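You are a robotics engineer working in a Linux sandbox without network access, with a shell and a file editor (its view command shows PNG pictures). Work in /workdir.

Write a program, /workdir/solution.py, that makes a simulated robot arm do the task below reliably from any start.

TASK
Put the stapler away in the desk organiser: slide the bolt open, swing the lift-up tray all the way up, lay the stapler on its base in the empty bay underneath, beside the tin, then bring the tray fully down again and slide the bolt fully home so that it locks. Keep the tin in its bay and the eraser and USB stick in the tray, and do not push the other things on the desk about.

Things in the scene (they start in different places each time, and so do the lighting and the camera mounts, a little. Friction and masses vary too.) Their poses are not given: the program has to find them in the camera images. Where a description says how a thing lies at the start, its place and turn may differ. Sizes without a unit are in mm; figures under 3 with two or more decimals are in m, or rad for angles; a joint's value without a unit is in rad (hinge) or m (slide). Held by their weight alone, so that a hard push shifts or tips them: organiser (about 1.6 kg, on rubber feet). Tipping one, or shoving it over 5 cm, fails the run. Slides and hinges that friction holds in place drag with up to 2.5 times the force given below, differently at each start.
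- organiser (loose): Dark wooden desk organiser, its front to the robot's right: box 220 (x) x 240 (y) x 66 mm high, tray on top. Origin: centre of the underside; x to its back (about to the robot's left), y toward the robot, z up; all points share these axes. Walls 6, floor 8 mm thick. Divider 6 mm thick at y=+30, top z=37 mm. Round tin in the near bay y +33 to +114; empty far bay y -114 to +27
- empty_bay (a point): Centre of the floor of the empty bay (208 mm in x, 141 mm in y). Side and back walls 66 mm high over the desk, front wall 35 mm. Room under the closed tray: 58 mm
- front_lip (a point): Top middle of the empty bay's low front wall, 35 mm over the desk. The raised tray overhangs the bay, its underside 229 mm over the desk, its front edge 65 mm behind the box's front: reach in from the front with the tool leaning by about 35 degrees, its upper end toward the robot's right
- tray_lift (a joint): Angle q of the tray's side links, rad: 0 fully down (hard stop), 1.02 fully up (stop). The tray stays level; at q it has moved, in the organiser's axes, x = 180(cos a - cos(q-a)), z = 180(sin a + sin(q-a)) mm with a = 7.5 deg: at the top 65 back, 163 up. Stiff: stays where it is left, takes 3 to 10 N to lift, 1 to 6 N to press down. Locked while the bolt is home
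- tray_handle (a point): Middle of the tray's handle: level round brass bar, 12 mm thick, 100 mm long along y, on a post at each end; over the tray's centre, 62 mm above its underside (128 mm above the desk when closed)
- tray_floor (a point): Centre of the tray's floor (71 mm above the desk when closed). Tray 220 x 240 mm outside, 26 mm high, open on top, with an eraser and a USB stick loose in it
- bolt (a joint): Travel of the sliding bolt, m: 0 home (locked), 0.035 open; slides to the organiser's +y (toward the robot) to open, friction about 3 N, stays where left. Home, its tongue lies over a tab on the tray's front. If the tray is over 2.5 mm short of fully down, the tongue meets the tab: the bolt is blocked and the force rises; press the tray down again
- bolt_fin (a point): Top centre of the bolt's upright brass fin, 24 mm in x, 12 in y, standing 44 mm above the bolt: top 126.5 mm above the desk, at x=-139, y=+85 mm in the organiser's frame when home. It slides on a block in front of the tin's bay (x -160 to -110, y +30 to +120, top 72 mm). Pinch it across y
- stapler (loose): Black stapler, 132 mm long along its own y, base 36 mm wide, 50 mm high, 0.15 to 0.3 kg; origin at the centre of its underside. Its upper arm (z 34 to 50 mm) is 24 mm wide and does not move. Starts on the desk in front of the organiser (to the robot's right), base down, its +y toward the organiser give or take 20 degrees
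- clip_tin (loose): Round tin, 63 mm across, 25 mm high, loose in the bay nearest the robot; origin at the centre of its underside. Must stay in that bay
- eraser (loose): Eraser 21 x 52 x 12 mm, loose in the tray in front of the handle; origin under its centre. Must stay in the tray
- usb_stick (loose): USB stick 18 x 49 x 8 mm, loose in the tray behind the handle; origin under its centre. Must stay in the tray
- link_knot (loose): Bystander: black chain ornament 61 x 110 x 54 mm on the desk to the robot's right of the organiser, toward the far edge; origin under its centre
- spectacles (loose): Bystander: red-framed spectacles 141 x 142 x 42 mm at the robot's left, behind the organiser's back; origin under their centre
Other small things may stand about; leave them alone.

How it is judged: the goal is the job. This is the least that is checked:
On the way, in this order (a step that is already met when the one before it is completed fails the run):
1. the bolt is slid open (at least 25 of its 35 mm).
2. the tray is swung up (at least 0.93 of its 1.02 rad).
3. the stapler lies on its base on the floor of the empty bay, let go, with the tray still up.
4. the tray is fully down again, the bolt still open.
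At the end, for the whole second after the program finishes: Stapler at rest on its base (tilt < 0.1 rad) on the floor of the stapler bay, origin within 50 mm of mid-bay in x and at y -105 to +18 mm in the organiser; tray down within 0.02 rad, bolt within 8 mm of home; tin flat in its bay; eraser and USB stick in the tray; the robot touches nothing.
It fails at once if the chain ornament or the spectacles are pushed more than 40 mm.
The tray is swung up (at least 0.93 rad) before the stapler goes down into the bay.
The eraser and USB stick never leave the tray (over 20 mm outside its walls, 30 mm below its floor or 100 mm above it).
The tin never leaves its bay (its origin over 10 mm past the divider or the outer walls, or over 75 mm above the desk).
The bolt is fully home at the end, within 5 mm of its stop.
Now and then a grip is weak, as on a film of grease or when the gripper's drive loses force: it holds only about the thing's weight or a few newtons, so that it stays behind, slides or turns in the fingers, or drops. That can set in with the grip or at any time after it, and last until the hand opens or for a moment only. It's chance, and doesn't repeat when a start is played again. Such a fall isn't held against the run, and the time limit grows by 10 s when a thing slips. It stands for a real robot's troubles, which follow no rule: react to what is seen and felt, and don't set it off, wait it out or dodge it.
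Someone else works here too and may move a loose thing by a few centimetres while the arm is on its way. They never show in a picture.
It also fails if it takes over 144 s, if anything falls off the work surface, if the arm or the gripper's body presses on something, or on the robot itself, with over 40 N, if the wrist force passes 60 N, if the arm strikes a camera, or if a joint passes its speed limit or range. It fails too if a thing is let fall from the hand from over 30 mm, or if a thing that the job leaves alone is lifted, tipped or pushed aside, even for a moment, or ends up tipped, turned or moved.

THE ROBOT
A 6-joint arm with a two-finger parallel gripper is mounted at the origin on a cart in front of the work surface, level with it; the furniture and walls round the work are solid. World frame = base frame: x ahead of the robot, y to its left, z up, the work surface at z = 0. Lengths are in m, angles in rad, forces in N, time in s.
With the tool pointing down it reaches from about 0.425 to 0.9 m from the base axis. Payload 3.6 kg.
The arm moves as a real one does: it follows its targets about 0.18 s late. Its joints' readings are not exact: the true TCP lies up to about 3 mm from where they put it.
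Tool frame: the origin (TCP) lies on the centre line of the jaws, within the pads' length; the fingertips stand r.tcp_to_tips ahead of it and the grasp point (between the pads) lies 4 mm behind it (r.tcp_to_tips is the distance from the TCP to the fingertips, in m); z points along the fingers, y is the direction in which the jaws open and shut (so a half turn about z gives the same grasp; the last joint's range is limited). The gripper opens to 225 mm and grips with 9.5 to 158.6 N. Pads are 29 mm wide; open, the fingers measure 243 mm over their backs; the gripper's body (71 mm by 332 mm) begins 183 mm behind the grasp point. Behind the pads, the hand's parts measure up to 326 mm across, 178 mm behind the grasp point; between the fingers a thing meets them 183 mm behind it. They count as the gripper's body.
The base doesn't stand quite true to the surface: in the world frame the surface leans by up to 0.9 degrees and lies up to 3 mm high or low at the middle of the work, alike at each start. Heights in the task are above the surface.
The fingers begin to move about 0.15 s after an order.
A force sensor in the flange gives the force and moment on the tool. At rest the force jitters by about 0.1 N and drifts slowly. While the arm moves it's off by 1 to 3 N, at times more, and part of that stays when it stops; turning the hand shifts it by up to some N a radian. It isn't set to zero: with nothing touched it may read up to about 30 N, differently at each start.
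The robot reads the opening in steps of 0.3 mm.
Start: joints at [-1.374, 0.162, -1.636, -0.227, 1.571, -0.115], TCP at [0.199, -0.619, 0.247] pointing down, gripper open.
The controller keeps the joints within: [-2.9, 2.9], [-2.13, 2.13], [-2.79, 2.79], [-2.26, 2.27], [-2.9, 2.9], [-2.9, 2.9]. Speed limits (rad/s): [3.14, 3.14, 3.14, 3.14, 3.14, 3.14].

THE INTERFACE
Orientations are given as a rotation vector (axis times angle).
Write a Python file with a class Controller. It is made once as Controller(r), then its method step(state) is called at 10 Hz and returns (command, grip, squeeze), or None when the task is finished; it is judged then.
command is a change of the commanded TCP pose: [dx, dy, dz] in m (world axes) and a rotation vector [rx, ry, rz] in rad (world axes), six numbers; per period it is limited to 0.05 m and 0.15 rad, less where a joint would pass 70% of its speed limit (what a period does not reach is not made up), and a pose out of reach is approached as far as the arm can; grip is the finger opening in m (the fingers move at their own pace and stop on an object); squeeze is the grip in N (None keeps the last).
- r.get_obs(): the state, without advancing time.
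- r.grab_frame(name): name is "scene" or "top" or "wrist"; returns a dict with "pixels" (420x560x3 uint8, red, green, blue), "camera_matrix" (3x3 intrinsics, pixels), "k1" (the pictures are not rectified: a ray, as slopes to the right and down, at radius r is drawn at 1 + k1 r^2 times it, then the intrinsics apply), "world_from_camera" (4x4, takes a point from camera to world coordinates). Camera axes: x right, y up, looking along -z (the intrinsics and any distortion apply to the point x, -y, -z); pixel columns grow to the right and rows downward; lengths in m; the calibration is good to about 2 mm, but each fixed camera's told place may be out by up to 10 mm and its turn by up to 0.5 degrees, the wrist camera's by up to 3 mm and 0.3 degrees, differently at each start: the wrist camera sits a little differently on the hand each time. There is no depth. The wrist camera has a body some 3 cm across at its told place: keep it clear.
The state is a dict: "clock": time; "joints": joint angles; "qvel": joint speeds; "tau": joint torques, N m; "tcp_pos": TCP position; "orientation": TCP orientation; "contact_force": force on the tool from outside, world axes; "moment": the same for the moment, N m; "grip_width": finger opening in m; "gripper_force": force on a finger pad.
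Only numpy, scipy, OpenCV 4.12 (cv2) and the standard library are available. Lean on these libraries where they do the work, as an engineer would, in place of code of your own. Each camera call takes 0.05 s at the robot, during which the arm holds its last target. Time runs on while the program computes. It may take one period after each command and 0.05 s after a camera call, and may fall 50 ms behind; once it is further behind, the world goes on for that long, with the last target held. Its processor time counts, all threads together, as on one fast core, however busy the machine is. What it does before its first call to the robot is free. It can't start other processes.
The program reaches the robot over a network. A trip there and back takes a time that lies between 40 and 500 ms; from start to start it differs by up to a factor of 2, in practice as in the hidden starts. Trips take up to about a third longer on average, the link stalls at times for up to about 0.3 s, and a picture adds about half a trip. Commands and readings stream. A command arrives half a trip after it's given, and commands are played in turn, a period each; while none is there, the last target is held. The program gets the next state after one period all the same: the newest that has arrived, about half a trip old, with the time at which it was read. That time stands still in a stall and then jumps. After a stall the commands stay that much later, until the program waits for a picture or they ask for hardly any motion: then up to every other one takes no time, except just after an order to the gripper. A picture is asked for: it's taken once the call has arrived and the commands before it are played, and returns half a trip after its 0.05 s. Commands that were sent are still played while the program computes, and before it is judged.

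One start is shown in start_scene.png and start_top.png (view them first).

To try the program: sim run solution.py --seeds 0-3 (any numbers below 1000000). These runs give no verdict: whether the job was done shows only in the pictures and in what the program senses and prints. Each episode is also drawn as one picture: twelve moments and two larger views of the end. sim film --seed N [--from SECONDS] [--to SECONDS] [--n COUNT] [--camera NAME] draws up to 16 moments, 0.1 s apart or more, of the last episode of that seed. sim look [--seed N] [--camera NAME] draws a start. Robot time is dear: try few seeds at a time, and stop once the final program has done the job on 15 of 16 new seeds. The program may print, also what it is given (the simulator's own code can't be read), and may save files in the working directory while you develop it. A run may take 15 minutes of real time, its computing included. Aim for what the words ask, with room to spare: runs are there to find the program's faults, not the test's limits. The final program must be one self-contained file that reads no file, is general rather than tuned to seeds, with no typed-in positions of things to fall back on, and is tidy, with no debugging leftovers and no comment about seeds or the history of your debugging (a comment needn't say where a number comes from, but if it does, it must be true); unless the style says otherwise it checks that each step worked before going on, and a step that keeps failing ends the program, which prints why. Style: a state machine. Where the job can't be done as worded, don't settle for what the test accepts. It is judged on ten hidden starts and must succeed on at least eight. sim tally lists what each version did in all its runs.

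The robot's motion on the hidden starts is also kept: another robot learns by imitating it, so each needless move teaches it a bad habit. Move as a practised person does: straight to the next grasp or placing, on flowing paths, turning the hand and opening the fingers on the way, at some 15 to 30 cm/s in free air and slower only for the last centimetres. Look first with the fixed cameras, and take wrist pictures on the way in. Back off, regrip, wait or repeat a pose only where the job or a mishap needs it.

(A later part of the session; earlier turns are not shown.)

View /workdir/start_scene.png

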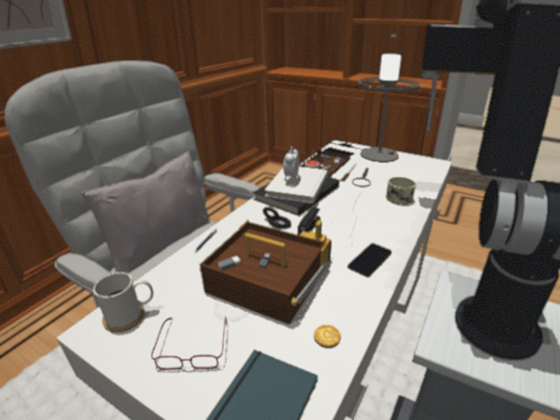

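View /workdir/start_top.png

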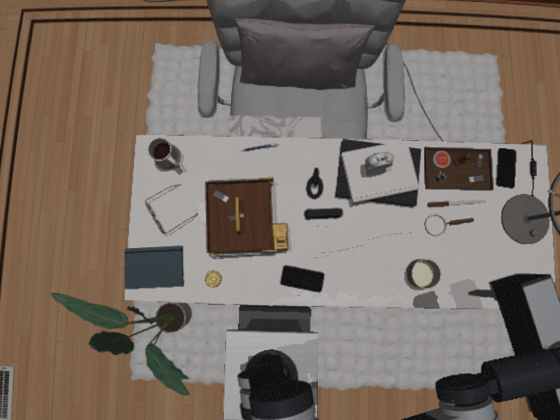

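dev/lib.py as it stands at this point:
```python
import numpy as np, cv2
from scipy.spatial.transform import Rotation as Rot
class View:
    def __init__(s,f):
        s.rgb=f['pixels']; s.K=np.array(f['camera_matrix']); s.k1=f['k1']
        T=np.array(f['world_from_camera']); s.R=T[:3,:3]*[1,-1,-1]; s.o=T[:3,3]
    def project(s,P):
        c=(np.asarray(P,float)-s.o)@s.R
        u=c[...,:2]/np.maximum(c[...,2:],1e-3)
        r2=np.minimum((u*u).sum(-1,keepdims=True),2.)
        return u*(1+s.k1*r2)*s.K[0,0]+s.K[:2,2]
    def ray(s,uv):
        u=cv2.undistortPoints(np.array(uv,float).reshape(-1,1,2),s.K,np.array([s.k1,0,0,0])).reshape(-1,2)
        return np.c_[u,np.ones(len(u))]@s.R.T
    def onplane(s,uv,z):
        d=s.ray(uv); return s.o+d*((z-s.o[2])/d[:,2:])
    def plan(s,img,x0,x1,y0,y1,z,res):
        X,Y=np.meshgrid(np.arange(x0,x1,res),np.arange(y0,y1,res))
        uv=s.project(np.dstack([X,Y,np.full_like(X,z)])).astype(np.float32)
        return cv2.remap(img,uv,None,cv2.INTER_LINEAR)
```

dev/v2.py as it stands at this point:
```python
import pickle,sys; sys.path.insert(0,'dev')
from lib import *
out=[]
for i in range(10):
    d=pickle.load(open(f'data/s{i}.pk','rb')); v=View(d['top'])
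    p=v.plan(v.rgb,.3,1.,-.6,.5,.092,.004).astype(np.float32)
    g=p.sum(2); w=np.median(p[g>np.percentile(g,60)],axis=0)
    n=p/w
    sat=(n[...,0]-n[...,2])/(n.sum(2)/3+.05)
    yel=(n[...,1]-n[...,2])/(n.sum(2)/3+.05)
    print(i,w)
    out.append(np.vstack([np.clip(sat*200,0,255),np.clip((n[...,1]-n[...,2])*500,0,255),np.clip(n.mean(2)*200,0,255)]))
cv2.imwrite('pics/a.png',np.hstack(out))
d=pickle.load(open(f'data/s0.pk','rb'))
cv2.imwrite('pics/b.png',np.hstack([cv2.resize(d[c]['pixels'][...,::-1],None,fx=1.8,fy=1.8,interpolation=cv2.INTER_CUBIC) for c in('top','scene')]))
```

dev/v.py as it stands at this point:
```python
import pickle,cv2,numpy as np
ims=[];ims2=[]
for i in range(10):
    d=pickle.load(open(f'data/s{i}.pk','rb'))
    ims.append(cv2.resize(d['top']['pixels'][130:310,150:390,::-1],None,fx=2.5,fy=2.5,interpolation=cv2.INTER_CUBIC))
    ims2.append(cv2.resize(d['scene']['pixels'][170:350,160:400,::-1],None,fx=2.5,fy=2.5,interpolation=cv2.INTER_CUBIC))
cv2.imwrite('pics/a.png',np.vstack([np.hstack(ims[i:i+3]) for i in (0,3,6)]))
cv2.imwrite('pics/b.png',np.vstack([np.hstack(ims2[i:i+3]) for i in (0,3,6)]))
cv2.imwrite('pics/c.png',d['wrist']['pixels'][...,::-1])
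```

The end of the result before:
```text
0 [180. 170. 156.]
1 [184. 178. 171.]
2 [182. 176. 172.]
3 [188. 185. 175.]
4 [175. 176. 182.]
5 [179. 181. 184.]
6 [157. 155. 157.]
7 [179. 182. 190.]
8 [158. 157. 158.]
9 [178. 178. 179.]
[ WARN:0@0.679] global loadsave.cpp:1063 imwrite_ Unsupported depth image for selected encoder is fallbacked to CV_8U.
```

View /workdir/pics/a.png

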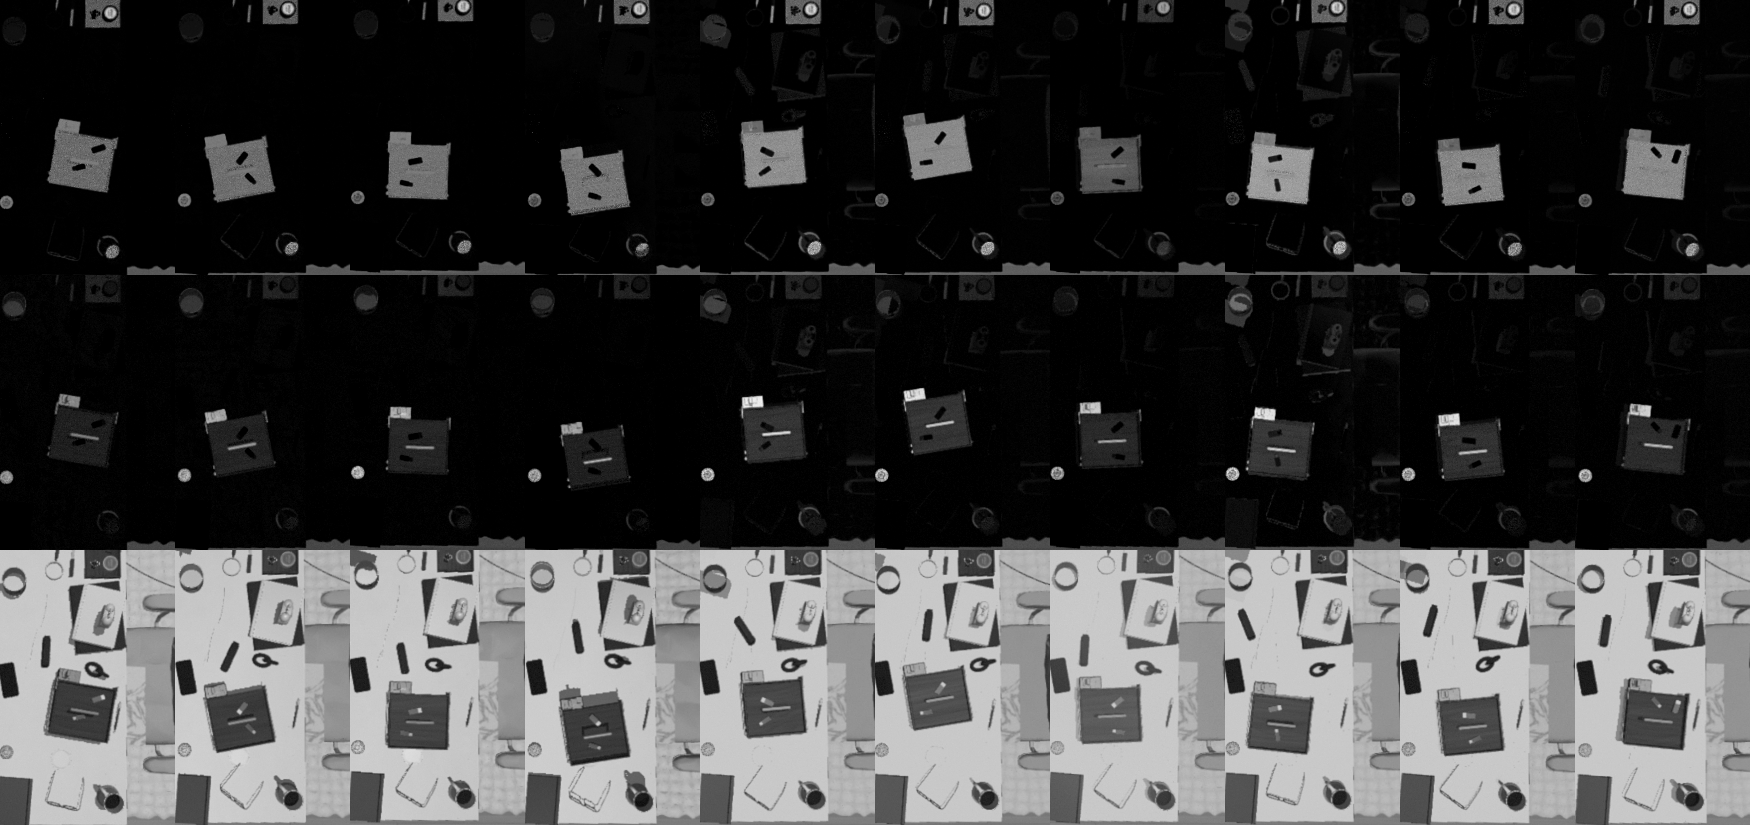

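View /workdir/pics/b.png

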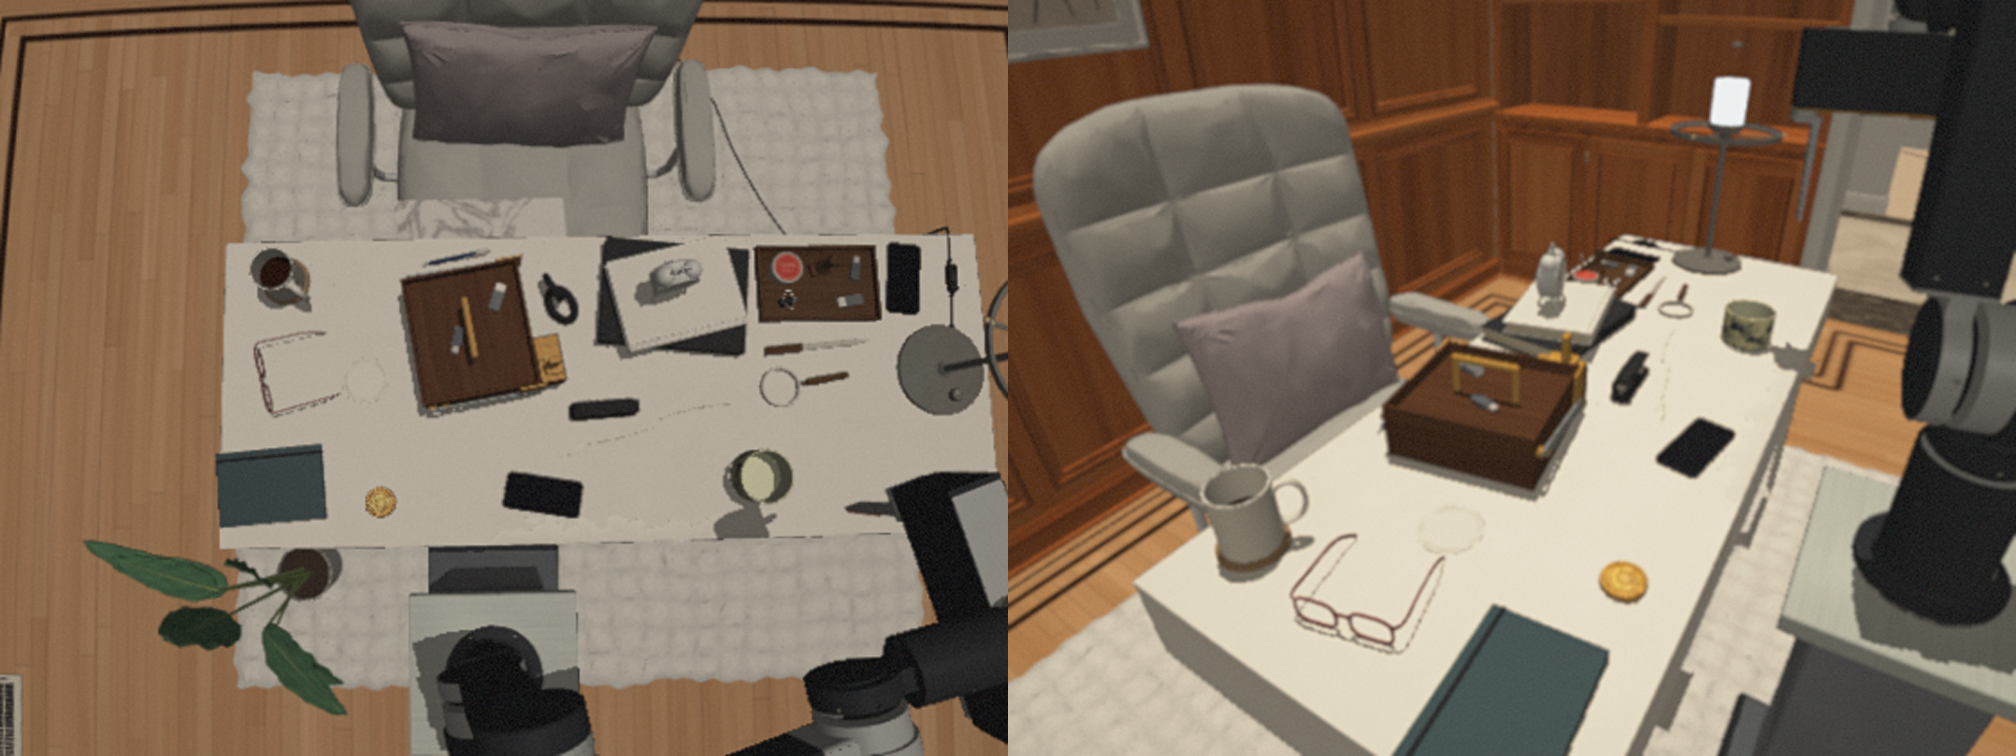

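```bash
cd /workdir; cat >> dev/lib.py <<'E'
def tri(vs,uvs):
    A=np.zeros((3,3));b=np.zeros(3)
    for v,uv in zip(vs,uvs):
        d=v.ray(uv)[0]; d/=np.linalg.norm(d); M=np.eye(3)-np.outer(d,d); A+=M;b+=M@v.o
    return np.linalg.solve(A,b)
def coarse(v):
    p=v.plan(v.rgb,.3,1.,-.6,.5,.092,.004).astype(np.float32)
    g=p.sum(2); w=np.median(p[g>np.percentile(g,60)],axis=0); n=p/w
    sat=(n[...,0]-n[...,2])/(n.sum(2)/3+.05)
    m=cv2.morphologyEx((sat>.25).astype(np.uint8),cv2.MORPH_CLOSE,np.ones((3,3)))
    k,l,st,c=cv2.connectedComponentsWithStats(m); b=1+np.argmax(st[1:,4])
    y=n[...,1]-n[...,2]; m=((y>.2)&(l==b)).astype(np.uint8)
    k,l,st,c=cv2.connectedComponentsWithStats(m); o=1+np.argsort(-st[1:,4])[:2]
    P=c[o]*.004+[.3,-.6]; P=P[np.argsort(P[:,1])]
    d=P[0]-P[1]; yaw=np.arctan2(d[1],d[0])-np.arctan2(75,-135)
    return P[1],yaw%(2*np.pi)
E
cat > dev/ex.py <<'E'
import sys,pickle,os
import numpy as np, cv2
exec(open('/workdir/dev/lib.py').read())
def tool(yaw,lean=0):
    return Rot.from_euler('z',yaw)*Rot.from_euler('y',lean)*Rot.from_euler('x',np.pi)
class Controller:
    def __init__(s,r):
        s.r=r; s.g=s.run(); s.log=[]; s.pics=[]; s.grip=.225
    def step(s,st):
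        s.st=st
        c=next(s.g,None)
        s.log.append((st,s.p.copy(),s.R.as_rotvec()))
        if c is None:
            i=0
            while os.path.exists(f'/workdir/data/e{i}.pk'): i+=1
            pickle.dump((s.log,s.pics),open(f'/workdir/data/e{i}.pk','wb'))
        return c
    def move(s,p,R,v=.25):
        p0,R0=s.p,s.R; rv=(R*R0.inv()).as_rotvec()
        n=int(max(np.linalg.norm(p-p0)/v,np.linalg.norm(rv)/.8)*15)+2
        for i in range(1,n+1):
            u=(1-np.cos(np.pi*i/n))/2
            q=p0+(p-p0)*u; Q=Rot.from_rotvec(rv*u)*R0
            c=np.r_[q-s.p,(Q*s.R.inv()).as_rotvec()]; s.p,s.R=q,Q
            yield c,s.grip,30
    def pic(s,n='wrist'):
        t=s.st['clock']; f=s.r.grab_frame(n); o=s.r.get_obs(); s.pics.append((n,f,o)); print(n,t,o['clock']); return View(f)
    def wait(s,n):
        for i in range(n): yield np.zeros(6),s.grip,30
    def run(s):
        s.p=s.st['tcp_pos'].copy(); s.R=Rot.from_rotvec(s.st['orientation'])
        c,yaw=coarse(s.pic('top')); print(c,yaw)
        O=lambda *p: np.r_[c,0]+Rot.from_euler('z',yaw).apply(p)
        s.grip=.06
        yield from s.move(O(-.139,.085,.19),tool(yaw-np.pi)); s.pic(); yield from s.wait(5); s.pic(); s.pic('scene')
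        yield from s.move(O(0,0,.19),tool(yaw-np.pi/2)); s.pic(); yield from s.wait(5); s.pic()
        s.grip=.08
        yield from s.move(O(-.28,.09,.2),tool(yaw-np.pi,.61)); yield from s.wait(5); s.pic();s.pic('scene')
        yield from s.move(O(-.33,.09,.11),tool(yaw-np.pi,.61)); yield from s.wait(5); s.pic();s.pic('scene');s.pic('top')
E
sim run dev/ex.py --seeds 1
python3 - <<'E'
import pickle,sys; sys.path.insert(0,'dev')
from lib import *
d=pickle.load(open(f'data/s0.pk','rb')); vs=[View(d['top']),View(d['scene'])]
print(tri(vs,[np.array([677,268])/1.8,np.array([544,243])/1.8]))
print(tri(vs,[np.array([938,368])/1.8,np.array([700,258])/1.8]))
log,pics=pickle.load(open('data/e0.pk','rb'))
ims=[p[1]['pixels'][...,::-1] for p in pics]; ims+=[ims[0]*0]*(12-len(ims))
cv2.imwrite('pics/a.png',np.vstack([np.hstack(ims[i:i+3]) for i in (0,3,6,9)]))
np.set_printoptions(precision=4,suppress=True,linewidth=200)
for st,p,r in log[::2]: print(round(st['clock'],2),p,st['tcp_pos'],st['joints'],st['contact_force'].round(1),st['grip_width'])
E
```

View /workdir/pics/a.png

```text
seed 1: ran (20.27 s)
  peaks (forces smoothed over 0.04 s; joint_speed as a share of its limit): {'wrist_N': 2.95, 'joint_speed': 0.21}
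  printed:
    top 0.0 0.3583
    [0.63788679 0.04460377] 1.6798637249482518
    wrist 4.3583 4.8833
    wrist 5.3917 5.9167
    scene 5.3917 6.425
    wrist 9.5333 10.0583
    wrist 10.5583 11.075
    wrist 14.8833 15.4
    scene 14.8833 15.925
    wrist 17.225 17.7583
    scene 17.225 18.2917
    top 17.225 18.8167
seed 1 drawn, picture: /workdir/pics/film_11_1.png
1 run
[ 0.71417411 -0.31641843  0.18964805]
[ 0.55484341 -0.87862199  0.00755987]
0.0 [ 0.1999 -0.6176  0.2459] [ 0.1994 -0.6184  0.246 ] [-1.3743  0.1619 -1.6363 -0.2264  1.5708 -0.1153] [  2.  -12.6  -5.7] 0.224924
0.57 [ 0.2045 -0.6113  0.2453] [ 0.1993 -0.6184  0.246 ] [-1.3743  0.1619 -1.6363 -0.2264  1.5707 -0.1153] [  2.1 -12.5  -5.4] 0.224924
0.76 [ 0.2134 -0.5988  0.2439] [ 0.1994 -0.6184  0.246 ] [-1.3743  0.1619 -1.6363 -0.2264  1.5708 -0.1153] [  1.7 -12.5  -5.5] 0.224924
0.96 [ 0.2266 -0.5804  0.2419] [ 0.1997 -0.6183  0.2461] [-1.3737  0.1617 -1.6363 -0.2264  1.5708 -0.1153] [  1.5 -12.3  -7.9] 0.212459
1.16 [ 0.2436 -0.5566  0.2393] [ 0.205  -0.6106  0.2454] [-1.3633  0.1497 -1.6524 -0.2299  1.5708 -0.101 ] [  0.9 -13.7  -6.3] 0.18559
1.36 [ 0.2641 -0.528   0.2362] [ 0.2148 -0.5973  0.2443] [-1.3436  0.128  -1.6822 -0.2391  1.5708 -0.0764] [  2.3 -13.   -4.9] 0.158721
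1.56 [ 0.2875 -0.4953  0.2327] [ 0.2281 -0.579   0.2424] [-1.316   0.1001 -1.7201 -0.2496  1.5708 -0.0416] [  1.3 -12.9  -5.2] 0.131852
1.77 [ 0.3133 -0.4593  0.2287] [ 0.2461 -0.5539  0.2396] [-1.2764  0.0645 -1.7677 -0.2617  1.5708  0.0079] [  0.6 -12.5  -5.1] 0.10359800000000001
1.96 [ 0.3409 -0.4208  0.2246] [ 0.266  -0.5264  0.2367] [-1.2301  0.0283 -1.8151 -0.2729  1.5708  0.065 ] [  1.8 -12.9  -5.6] 0.077837
2.17 [ 0.3695 -0.3808  0.2202] [ 0.2906 -0.4922  0.233 ] [-1.1688 -0.012  -1.867  -0.2847  1.5708  0.1397] [  2.4 -12.3  -6.4] 0.060386
2.36 [ 0.3984 -0.3404  0.2158] [ 0.3154 -0.4576  0.2292] [-1.1024 -0.0468 -1.912  -0.2948  1.5708  0.2195] [  1.3 -12.9  -4.7] 0.060109
2.56 [ 0.427  -0.3004  0.2115] [ 0.3429 -0.4193  0.2251] [-1.0239 -0.0779 -1.9532 -0.3052  1.5709  0.3131] [  1.5 -11.8  -6.9] 0.060109
2.77 [ 0.4546 -0.262   0.2073] [ 0.3726 -0.3777  0.2205] [-0.9337 -0.1012 -1.9878 -0.3164  1.5708  0.4195] [  0.4 -12.9  -4.5] 0.060109
2.97 [ 0.4804 -0.2259  0.2034] [ 0.4014 -0.3374  0.2161] [-0.8422 -0.1129 -2.0113 -0.3283  1.5709  0.5269] [  0.1 -13.   -5.3] 0.060109
3.16 [ 0.5038 -0.1932  0.1998] [ 0.4285 -0.2993  0.2124] [-0.7533 -0.1144 -2.0246 -0.3409  1.5708  0.6308] [  2.5 -13.9  -5.9] 0.060109
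3.35 [ 0.5243 -0.1646  0.1967] [ 0.4552 -0.263   0.2119] [-0.6666 -0.1115 -2.0287 -0.3548  1.5708  0.7319] [ -0.2 -14.1  -5.7] 0.060109
3.57 [ 0.5413 -0.1408  0.1941] [ 0.481  -0.2228  0.2056] [-0.5754 -0.0923 -2.0287 -0.3702  1.5708  0.8383] [  0.2 -13.3  -7. ] 0.060109
3.76 [ 0.5545 -0.1224  0.1921] [ 0.5005 -0.1904  0.1991] [-0.5036 -0.069  -2.0237 -0.3826  1.5708  0.9223] [  2.3 -12.5  -6.4] 0.060109
3.96 [ 0.5634 -0.1099  0.1908] [ 0.5206 -0.1622  0.1962] [-0.4397 -0.0427 -2.0087 -0.3939  1.5708  0.9975] [  0.3 -12.7  -7.6] 0.060109
4.16 [ 0.568  -0.1036  0.1901] [ 0.5379 -0.1391  0.194 ] [-0.388  -0.0161 -1.9903 -0.4026  1.5708  1.0585] [  1.6 -12.6  -5. ] 0.060109
4.36 [ 0.5685 -0.1028  0.19  ] [ 0.5532 -0.1221  0.1926] [-0.3496  0.0104 -1.9692 -0.4089  1.5708  1.1043] [  2.4 -13.1  -4.3] 0.060109
5.08 [ 0.5685 -0.1028  0.19  ] [ 0.5685 -0.1032  0.1905] [-0.3087  0.0387 -1.9465 -0.4147  1.5698  1.1532] [  0.9 -13.1  -5.2] 0.060109
5.28 [ 0.5685 -0.1028  0.19  ] [ 0.5686 -0.1031  0.1905] [-0.3086  0.0388 -1.9465 -0.4148  1.5698  1.1532] [  1.  -13.2  -5.4] 0.060109
6.53 [ 0.5692 -0.1013  0.19  ] [ 0.5686 -0.1031  0.1905] [-0.3086  0.0388 -1.9465 -0.4148  1.5698  1.1532] [  1.1 -13.5  -5.2] 0.060109
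6.72 [ 0.5713 -0.0968  0.19  ] [ 0.5686 -0.1031  0.1905] [-0.3085  0.0388 -1.9465 -0.4148  1.5698  1.1532] [  1.  -13.5  -5. ] 0.060109
6.93 [ 0.5747 -0.0896  0.19  ] [ 0.5686 -0.1029  0.1905] [-0.3082  0.0388 -1.9465 -0.4148  1.5698  1.1532] [  0.6 -13.4  -5.3] 0.060109
7.12 [ 0.5793 -0.0799  0.19  ] [ 0.5697 -0.1009  0.1906] [-0.3044  0.0403 -1.9449 -0.4148  1.5698  1.1389] [  0.6 -12.9  -4.7] 0.060109
7.33 [ 0.5849 -0.0681  0.19  ] [ 0.572  -0.096   0.1905] [-0.295   0.0436 -1.9414 -0.4148  1.5698  1.0931] [  0.8 -13.7  -5.1] 0.060109
7.53 [ 0.5912 -0.0547  0.19  ] [ 0.5755 -0.0888  0.1906] [-0.2813  0.0487 -1.9361 -0.4148  1.5698  1.029 ] [  1.3 -13.6  -5.8] 0.060109
7.73 [ 0.598  -0.0403  0.19  ] [ 0.5802 -0.0791  0.1907] [-0.2629  0.0559 -1.9285 -0.4147  1.5698  0.9431] [  1.5 -13.5  -4.2] 0.060109
7.93 [ 0.605  -0.0254  0.19  ] [ 0.586  -0.0673  0.1908] [-0.2408  0.0652 -1.9185 -0.4148  1.5698  0.8389] [  2.5 -13.1  -4.7] 0.060109
8.12 [ 0.6119 -0.0106  0.19  ] [ 0.5924 -0.0545  0.1911] [-0.2172  0.0758 -1.9069 -0.4147  1.5698  0.726 ] [  3.9 -11.7  -5.5] 0.060109
8.32 [0.6185 0.0034 0.19  ] [ 0.5996 -0.0403  0.1913] [-0.1913  0.0885 -1.8929 -0.4148  1.5699  0.5989] [  2.5 -10.3  -5.6] 0.060109
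8.53 [0.6244 0.016  0.19  ] [ 0.6076 -0.025   0.1918] [-0.1638  0.103  -1.8766 -0.4148  1.5699  0.462 ] [ 3.  -9.8 -5.6] 0.060109
8.73 [0.6295 0.0268 0.19  ] [ 0.6152 -0.0104  0.1922] [-0.1382  0.1175 -1.86   -0.4148  1.5698  0.3318] [ 4.7 -9.7 -6.1] 0.060109
8.93 [0.6335 0.0353 0.19  ] [0.622  0.0034 0.1925] [-0.1145  0.1318 -1.8432 -0.4133  1.5698  0.2082] [ 3.  -8.1 -6.8] 0.060109
9.13 [0.6363 0.0412 0.19  ] [0.6279 0.0159 0.1925] [-0.0935  0.1453 -1.8272 -0.4109  1.5698  0.0964] [ 3.6 -7.4 -4.8] 0.060109
9.33 [0.6377 0.0442 0.19  ] [0.6329 0.0265 0.1925] [-0.0759  0.1572 -1.8129 -0.4085  1.5698  0.0011] [ 3.8 -7.3 -5.1] 0.060109
9.53 [0.6379 0.0446 0.19  ] [0.6367 0.0348 0.1925] [-0.0623  0.1667 -1.8014 -0.4064  1.5699 -0.0737] [ 3.1 -6.3 -5.6] 0.060109
10.25 [0.6379 0.0446 0.19  ] [0.638  0.0439 0.1906] [-0.048   0.1773 -1.7882 -0.3961  1.5698 -0.1568] [ 3.8 -6.5 -5.4] 0.060109
10.46 [0.6379 0.0446 0.19  ] [0.6379 0.0439 0.1905] [-0.0479  0.1774 -1.7883 -0.3959  1.5698 -0.157 ] [ 3.7 -6.3 -5.4] 0.060109
11.18 [0.6374 0.042  0.1901] [0.6379 0.0443 0.1905] [-0.0479  0.1774 -1.7882 -0.3958  1.5707 -0.157 ] [ 3.9 -6.3 -5.5] 0.060109
11.38 [0.6358 0.0343 0.1904] [0.6379 0.0442 0.1905] [-0.0479  0.1774 -1.7882 -0.3958  1.5707 -0.157 ] [ 4.  -6.3 -5.4] 0.060109
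11.57 [0.6332 0.0217 0.1908] [0.6377 0.0444 0.1905] [-0.0479  0.1774 -1.7878 -0.3947  1.571  -0.157 ] [ 3.5 -7.  -5.9] 0.06094
11.78 [0.6297 0.0048 0.1914] [0.637  0.0432 0.1906] [-0.0529  0.1789 -1.7805 -0.3824  1.5763 -0.1524] [ 3.7 -5.  -5.7] 0.078945
11.98 [ 0.6255 -0.0159  0.1921] [0.6354 0.0331 0.1908] [-0.076   0.183  -1.7629 -0.3526  1.5879 -0.1244] [ 4.5 -6.8 -5.6] 0.080053
12.18 [ 0.6206 -0.0396  0.1929] [0.6329 0.0198 0.1913] [-0.1077  0.1896 -1.7375 -0.3105  1.6049 -0.0889] [ 3.6 -5.6 -5.3] 0.080053
12.38 [ 0.6153 -0.0655  0.1938] [0.6294 0.0022 0.1919] [-0.1512  0.2007 -1.7012 -0.2528  1.6292 -0.0411] [ 5.  -6.7 -6.4] 0.080053
12.57 [ 0.6098 -0.0926  0.1948] [ 0.6254 -0.0178  0.1925] [-0.2009  0.2157 -1.6595 -0.1891  1.6566  0.0114] [ 5.2 -7.  -5. ] 0.080053
12.78 [ 0.6042 -0.12    0.1957] [ 0.6203 -0.0425  0.1934] [-0.2629  0.2374 -1.607  -0.1127  1.6906  0.0758] [ 4.4 -8.9 -5.4] 0.080053
12.97 [ 0.5987 -0.1466  0.1966] [ 0.6153 -0.0673  0.1942] [-0.3252  0.2622 -1.5541 -0.0395  1.7242  0.1393] [ 5.6 -9.1 -5.1] 0.080053
13.18 [ 0.5936 -0.1715  0.1975] [ 0.6097 -0.0943  0.1952] [-0.393   0.292  -1.4964  0.0368  1.7604  0.2084] [ 4.9 -8.4 -5.6] 0.080053
13.38 [ 0.5891 -0.1938  0.1983] [ 0.6041 -0.1216  0.1961] [-0.4607  0.3245 -1.4383  0.1097  1.7962  0.2783] [ 4.6 -9.9 -7. ] 0.080053
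13.57 [ 0.5852 -0.2127  0.1989] [ 0.5986 -0.1479  0.1971] [-0.5256  0.3576 -1.3826  0.1767  1.8306  0.3473] [  3.8 -12.9  -7.1] 0.080053
13.78 [ 0.5822 -0.2275  0.1994] [ 0.5933 -0.1737  0.198 ] [-0.5877  0.3907 -1.3294  0.2377  1.8636  0.4157] [  3.1 -13.9  -7.5] 0.080053
13.97 [ 0.5801 -0.2377  0.1998] [ 0.5889 -0.1948  0.1987] [-0.6378  0.4182 -1.287   0.2847  1.8905  0.4736] [  2.8 -13.2  -7.8] 0.080053
14.18 [ 0.579  -0.2429  0.2   ] [ 0.5851 -0.214   0.1994] [-0.6827  0.4433 -1.2494  0.325   1.9154  0.5281] [  4.3 -14.7  -7.2] 0.080053
14.38 [ 0.5789 -0.2435  0.2   ] [ 0.5822 -0.2278  0.2   ] [-0.7143  0.4609 -1.2234  0.352   1.9329  0.5679] [  1.2 -14.4  -8.1] 0.080053
14.57 [ 0.5789 -0.2435  0.2   ] [ 0.5802 -0.2376  0.2003] [-0.7367  0.4733 -1.2054  0.3704  1.9455  0.5969] [  1.  -13.6  -9.2] 0.080053
14.78 [ 0.5789 -0.2435  0.2   ] [ 0.5792 -0.2426  0.2005] [-0.7478  0.4794 -1.1967  0.3793  1.9518  0.6115] [  1.7 -14.5  -9.4] 0.080053
16.02 [ 0.5797 -0.2508  0.1868] [ 0.579  -0.2438  0.2005] [-0.7505  0.481  -1.1945  0.3815  1.9534  0.6152] [  1.3 -14.1  -9. ] 0.080053
16.23 [ 0.5816 -0.2684  0.155 ] [ 0.579  -0.2438  0.2005] [-0.7506  0.481  -1.1945  0.3815  1.9534  0.6152] [  1.1 -14.   -9.1] 0.080053
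16.43 [ 0.5835 -0.286   0.1232] [ 0.5786 -0.2442  0.1991] [-0.7514  0.4834 -1.1945  0.3815  1.9534  0.6152] [  1.5 -13.7  -7.6] 0.080053
16.62 [ 0.5843 -0.2932  0.11  ] [ 0.5827 -0.2538  0.1869] [-0.7586  0.5029 -1.1995  0.353   1.9534  0.6142] [  1.6 -14.1  -6.2] 0.080053
16.83 [ 0.5843 -0.2932  0.11  ] [ 0.583  -0.2707  0.1531] [-0.7733  0.5483 -1.2206  0.2954  1.9447  0.5963] [  2.  -13.5 -10.7] 0.080053
17.02 [ 0.5843 -0.2932  0.11  ] [ 0.5837 -0.2857  0.1247] [-0.7858  0.5903 -1.2308  0.2488  1.9375  0.5832] [  1.7 -15.   -9.8] 0.080053
17.23 [ 0.5843 -0.2932  0.11  ] [ 0.5843 -0.2924  0.1124] [-0.7911  0.6095 -1.2333  0.2285  1.9346  0.5775] [  1.3 -14.3 -10.3] 0.080053
```

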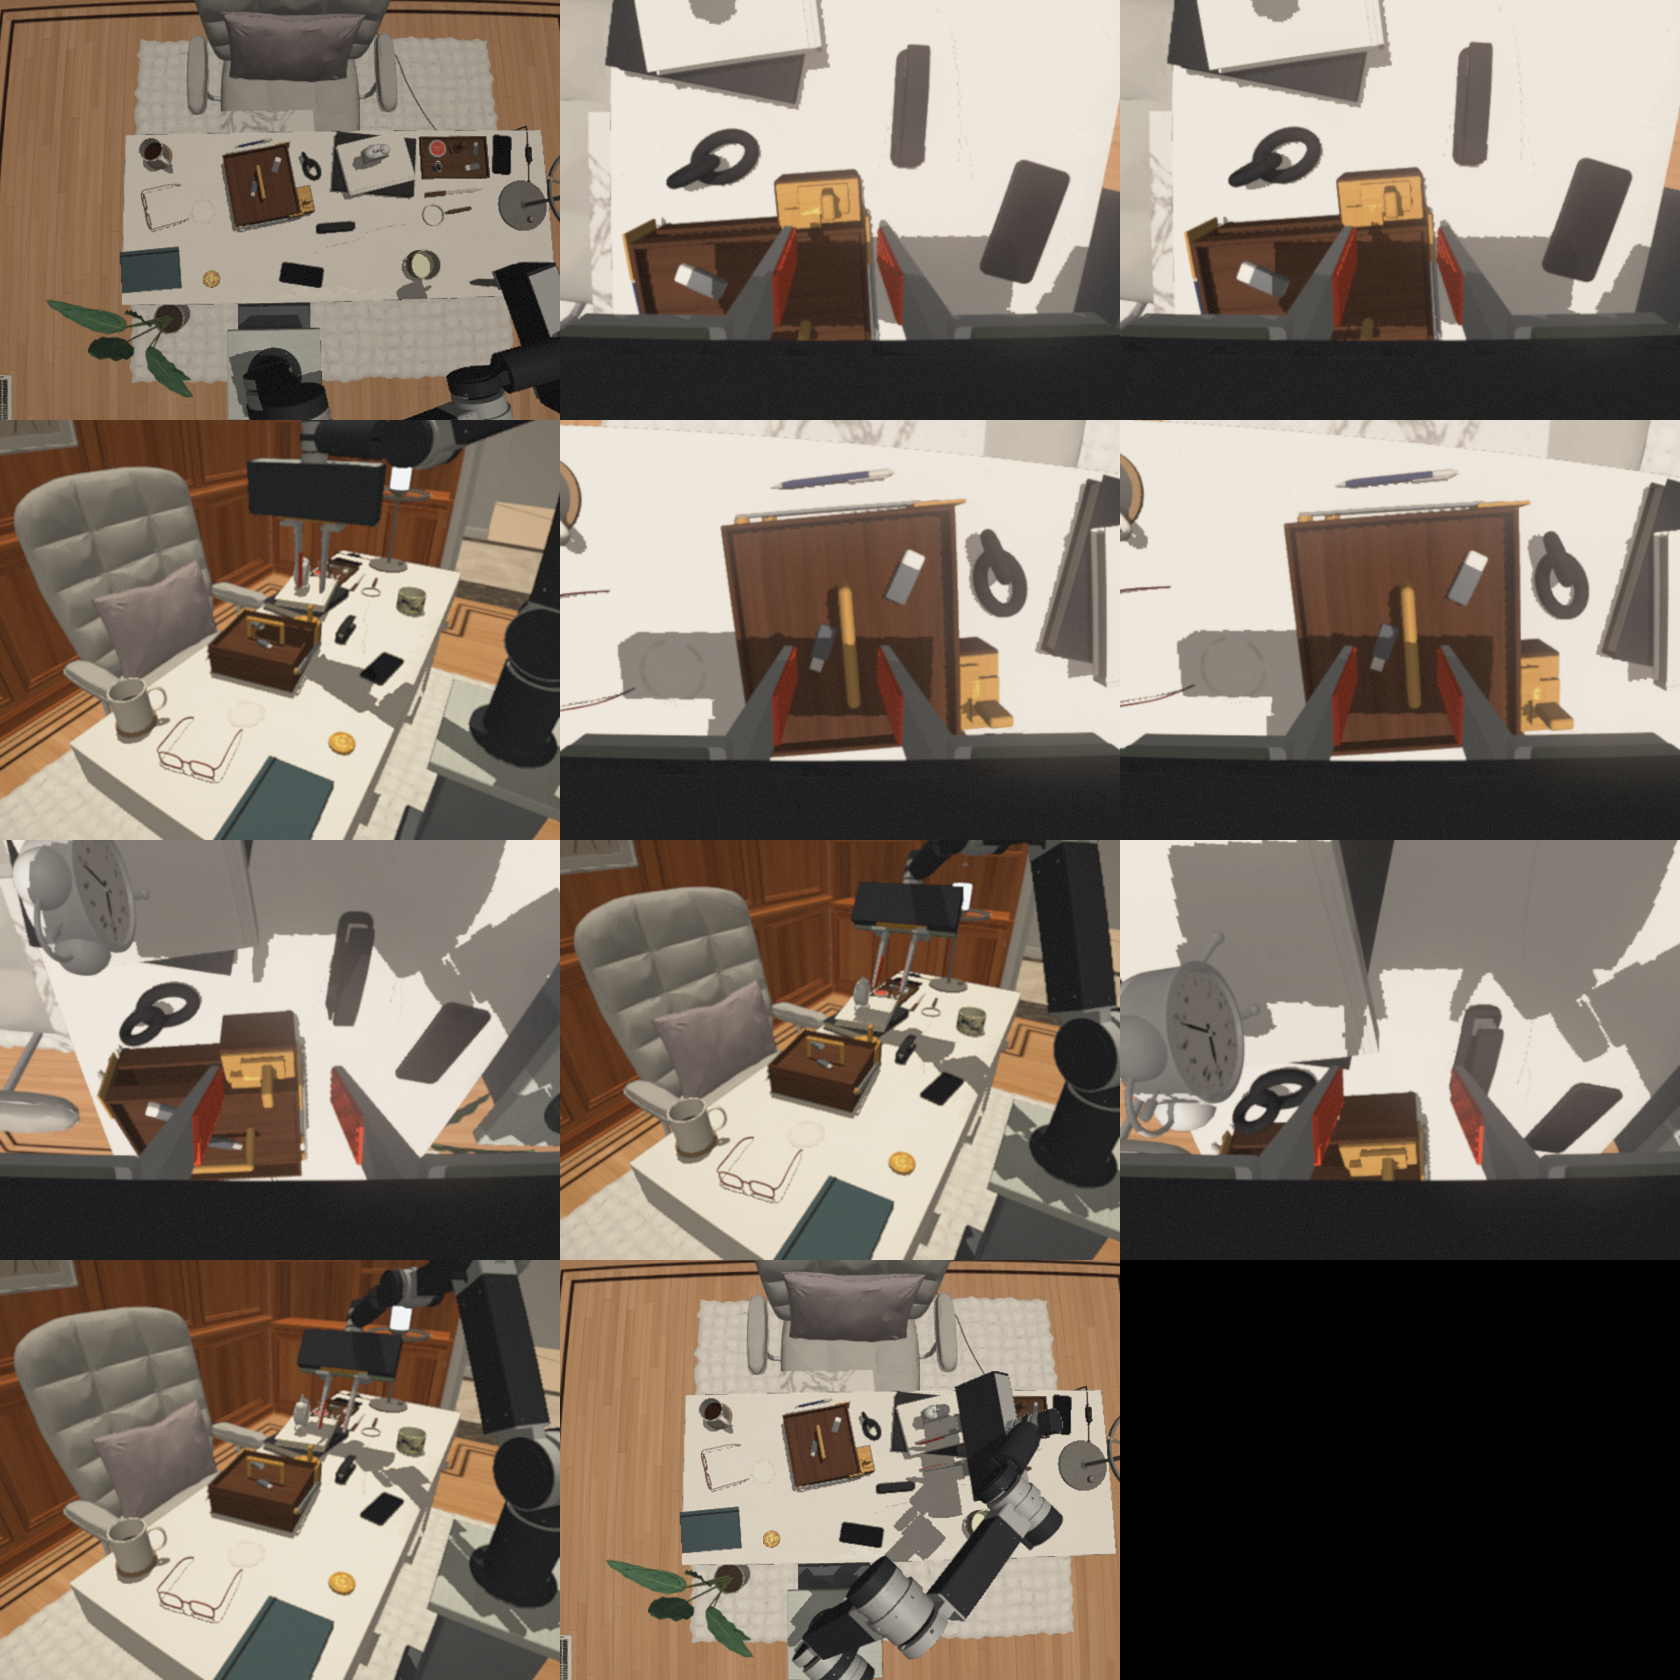

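```bash
cd /workdir; python3 - <<'E'
import pickle,sys; sys.path.insert(0,'dev')
from lib import *
log,pics=pickle.load(open('data/e0.pk','rb'))
def z(i,x,y,w=200,h=150,s=4): return cv2.resize(pics[i][1]['pixels'][y:y+h,x:x+w,::-1],None,fx=s,fy=s,interpolation=cv2.INTER_CUBIC)
cv2.imwrite('pics/a.png',np.vstack([np.hstack([z(2,180,130),z(5,320,190)]),np.hstack([z(6,160,160),z(6,250,50)]),np.hstack([z(6,0,0),z(8,0,80,400,300,2)])]))
E
```

View /workdir/pics/a.png

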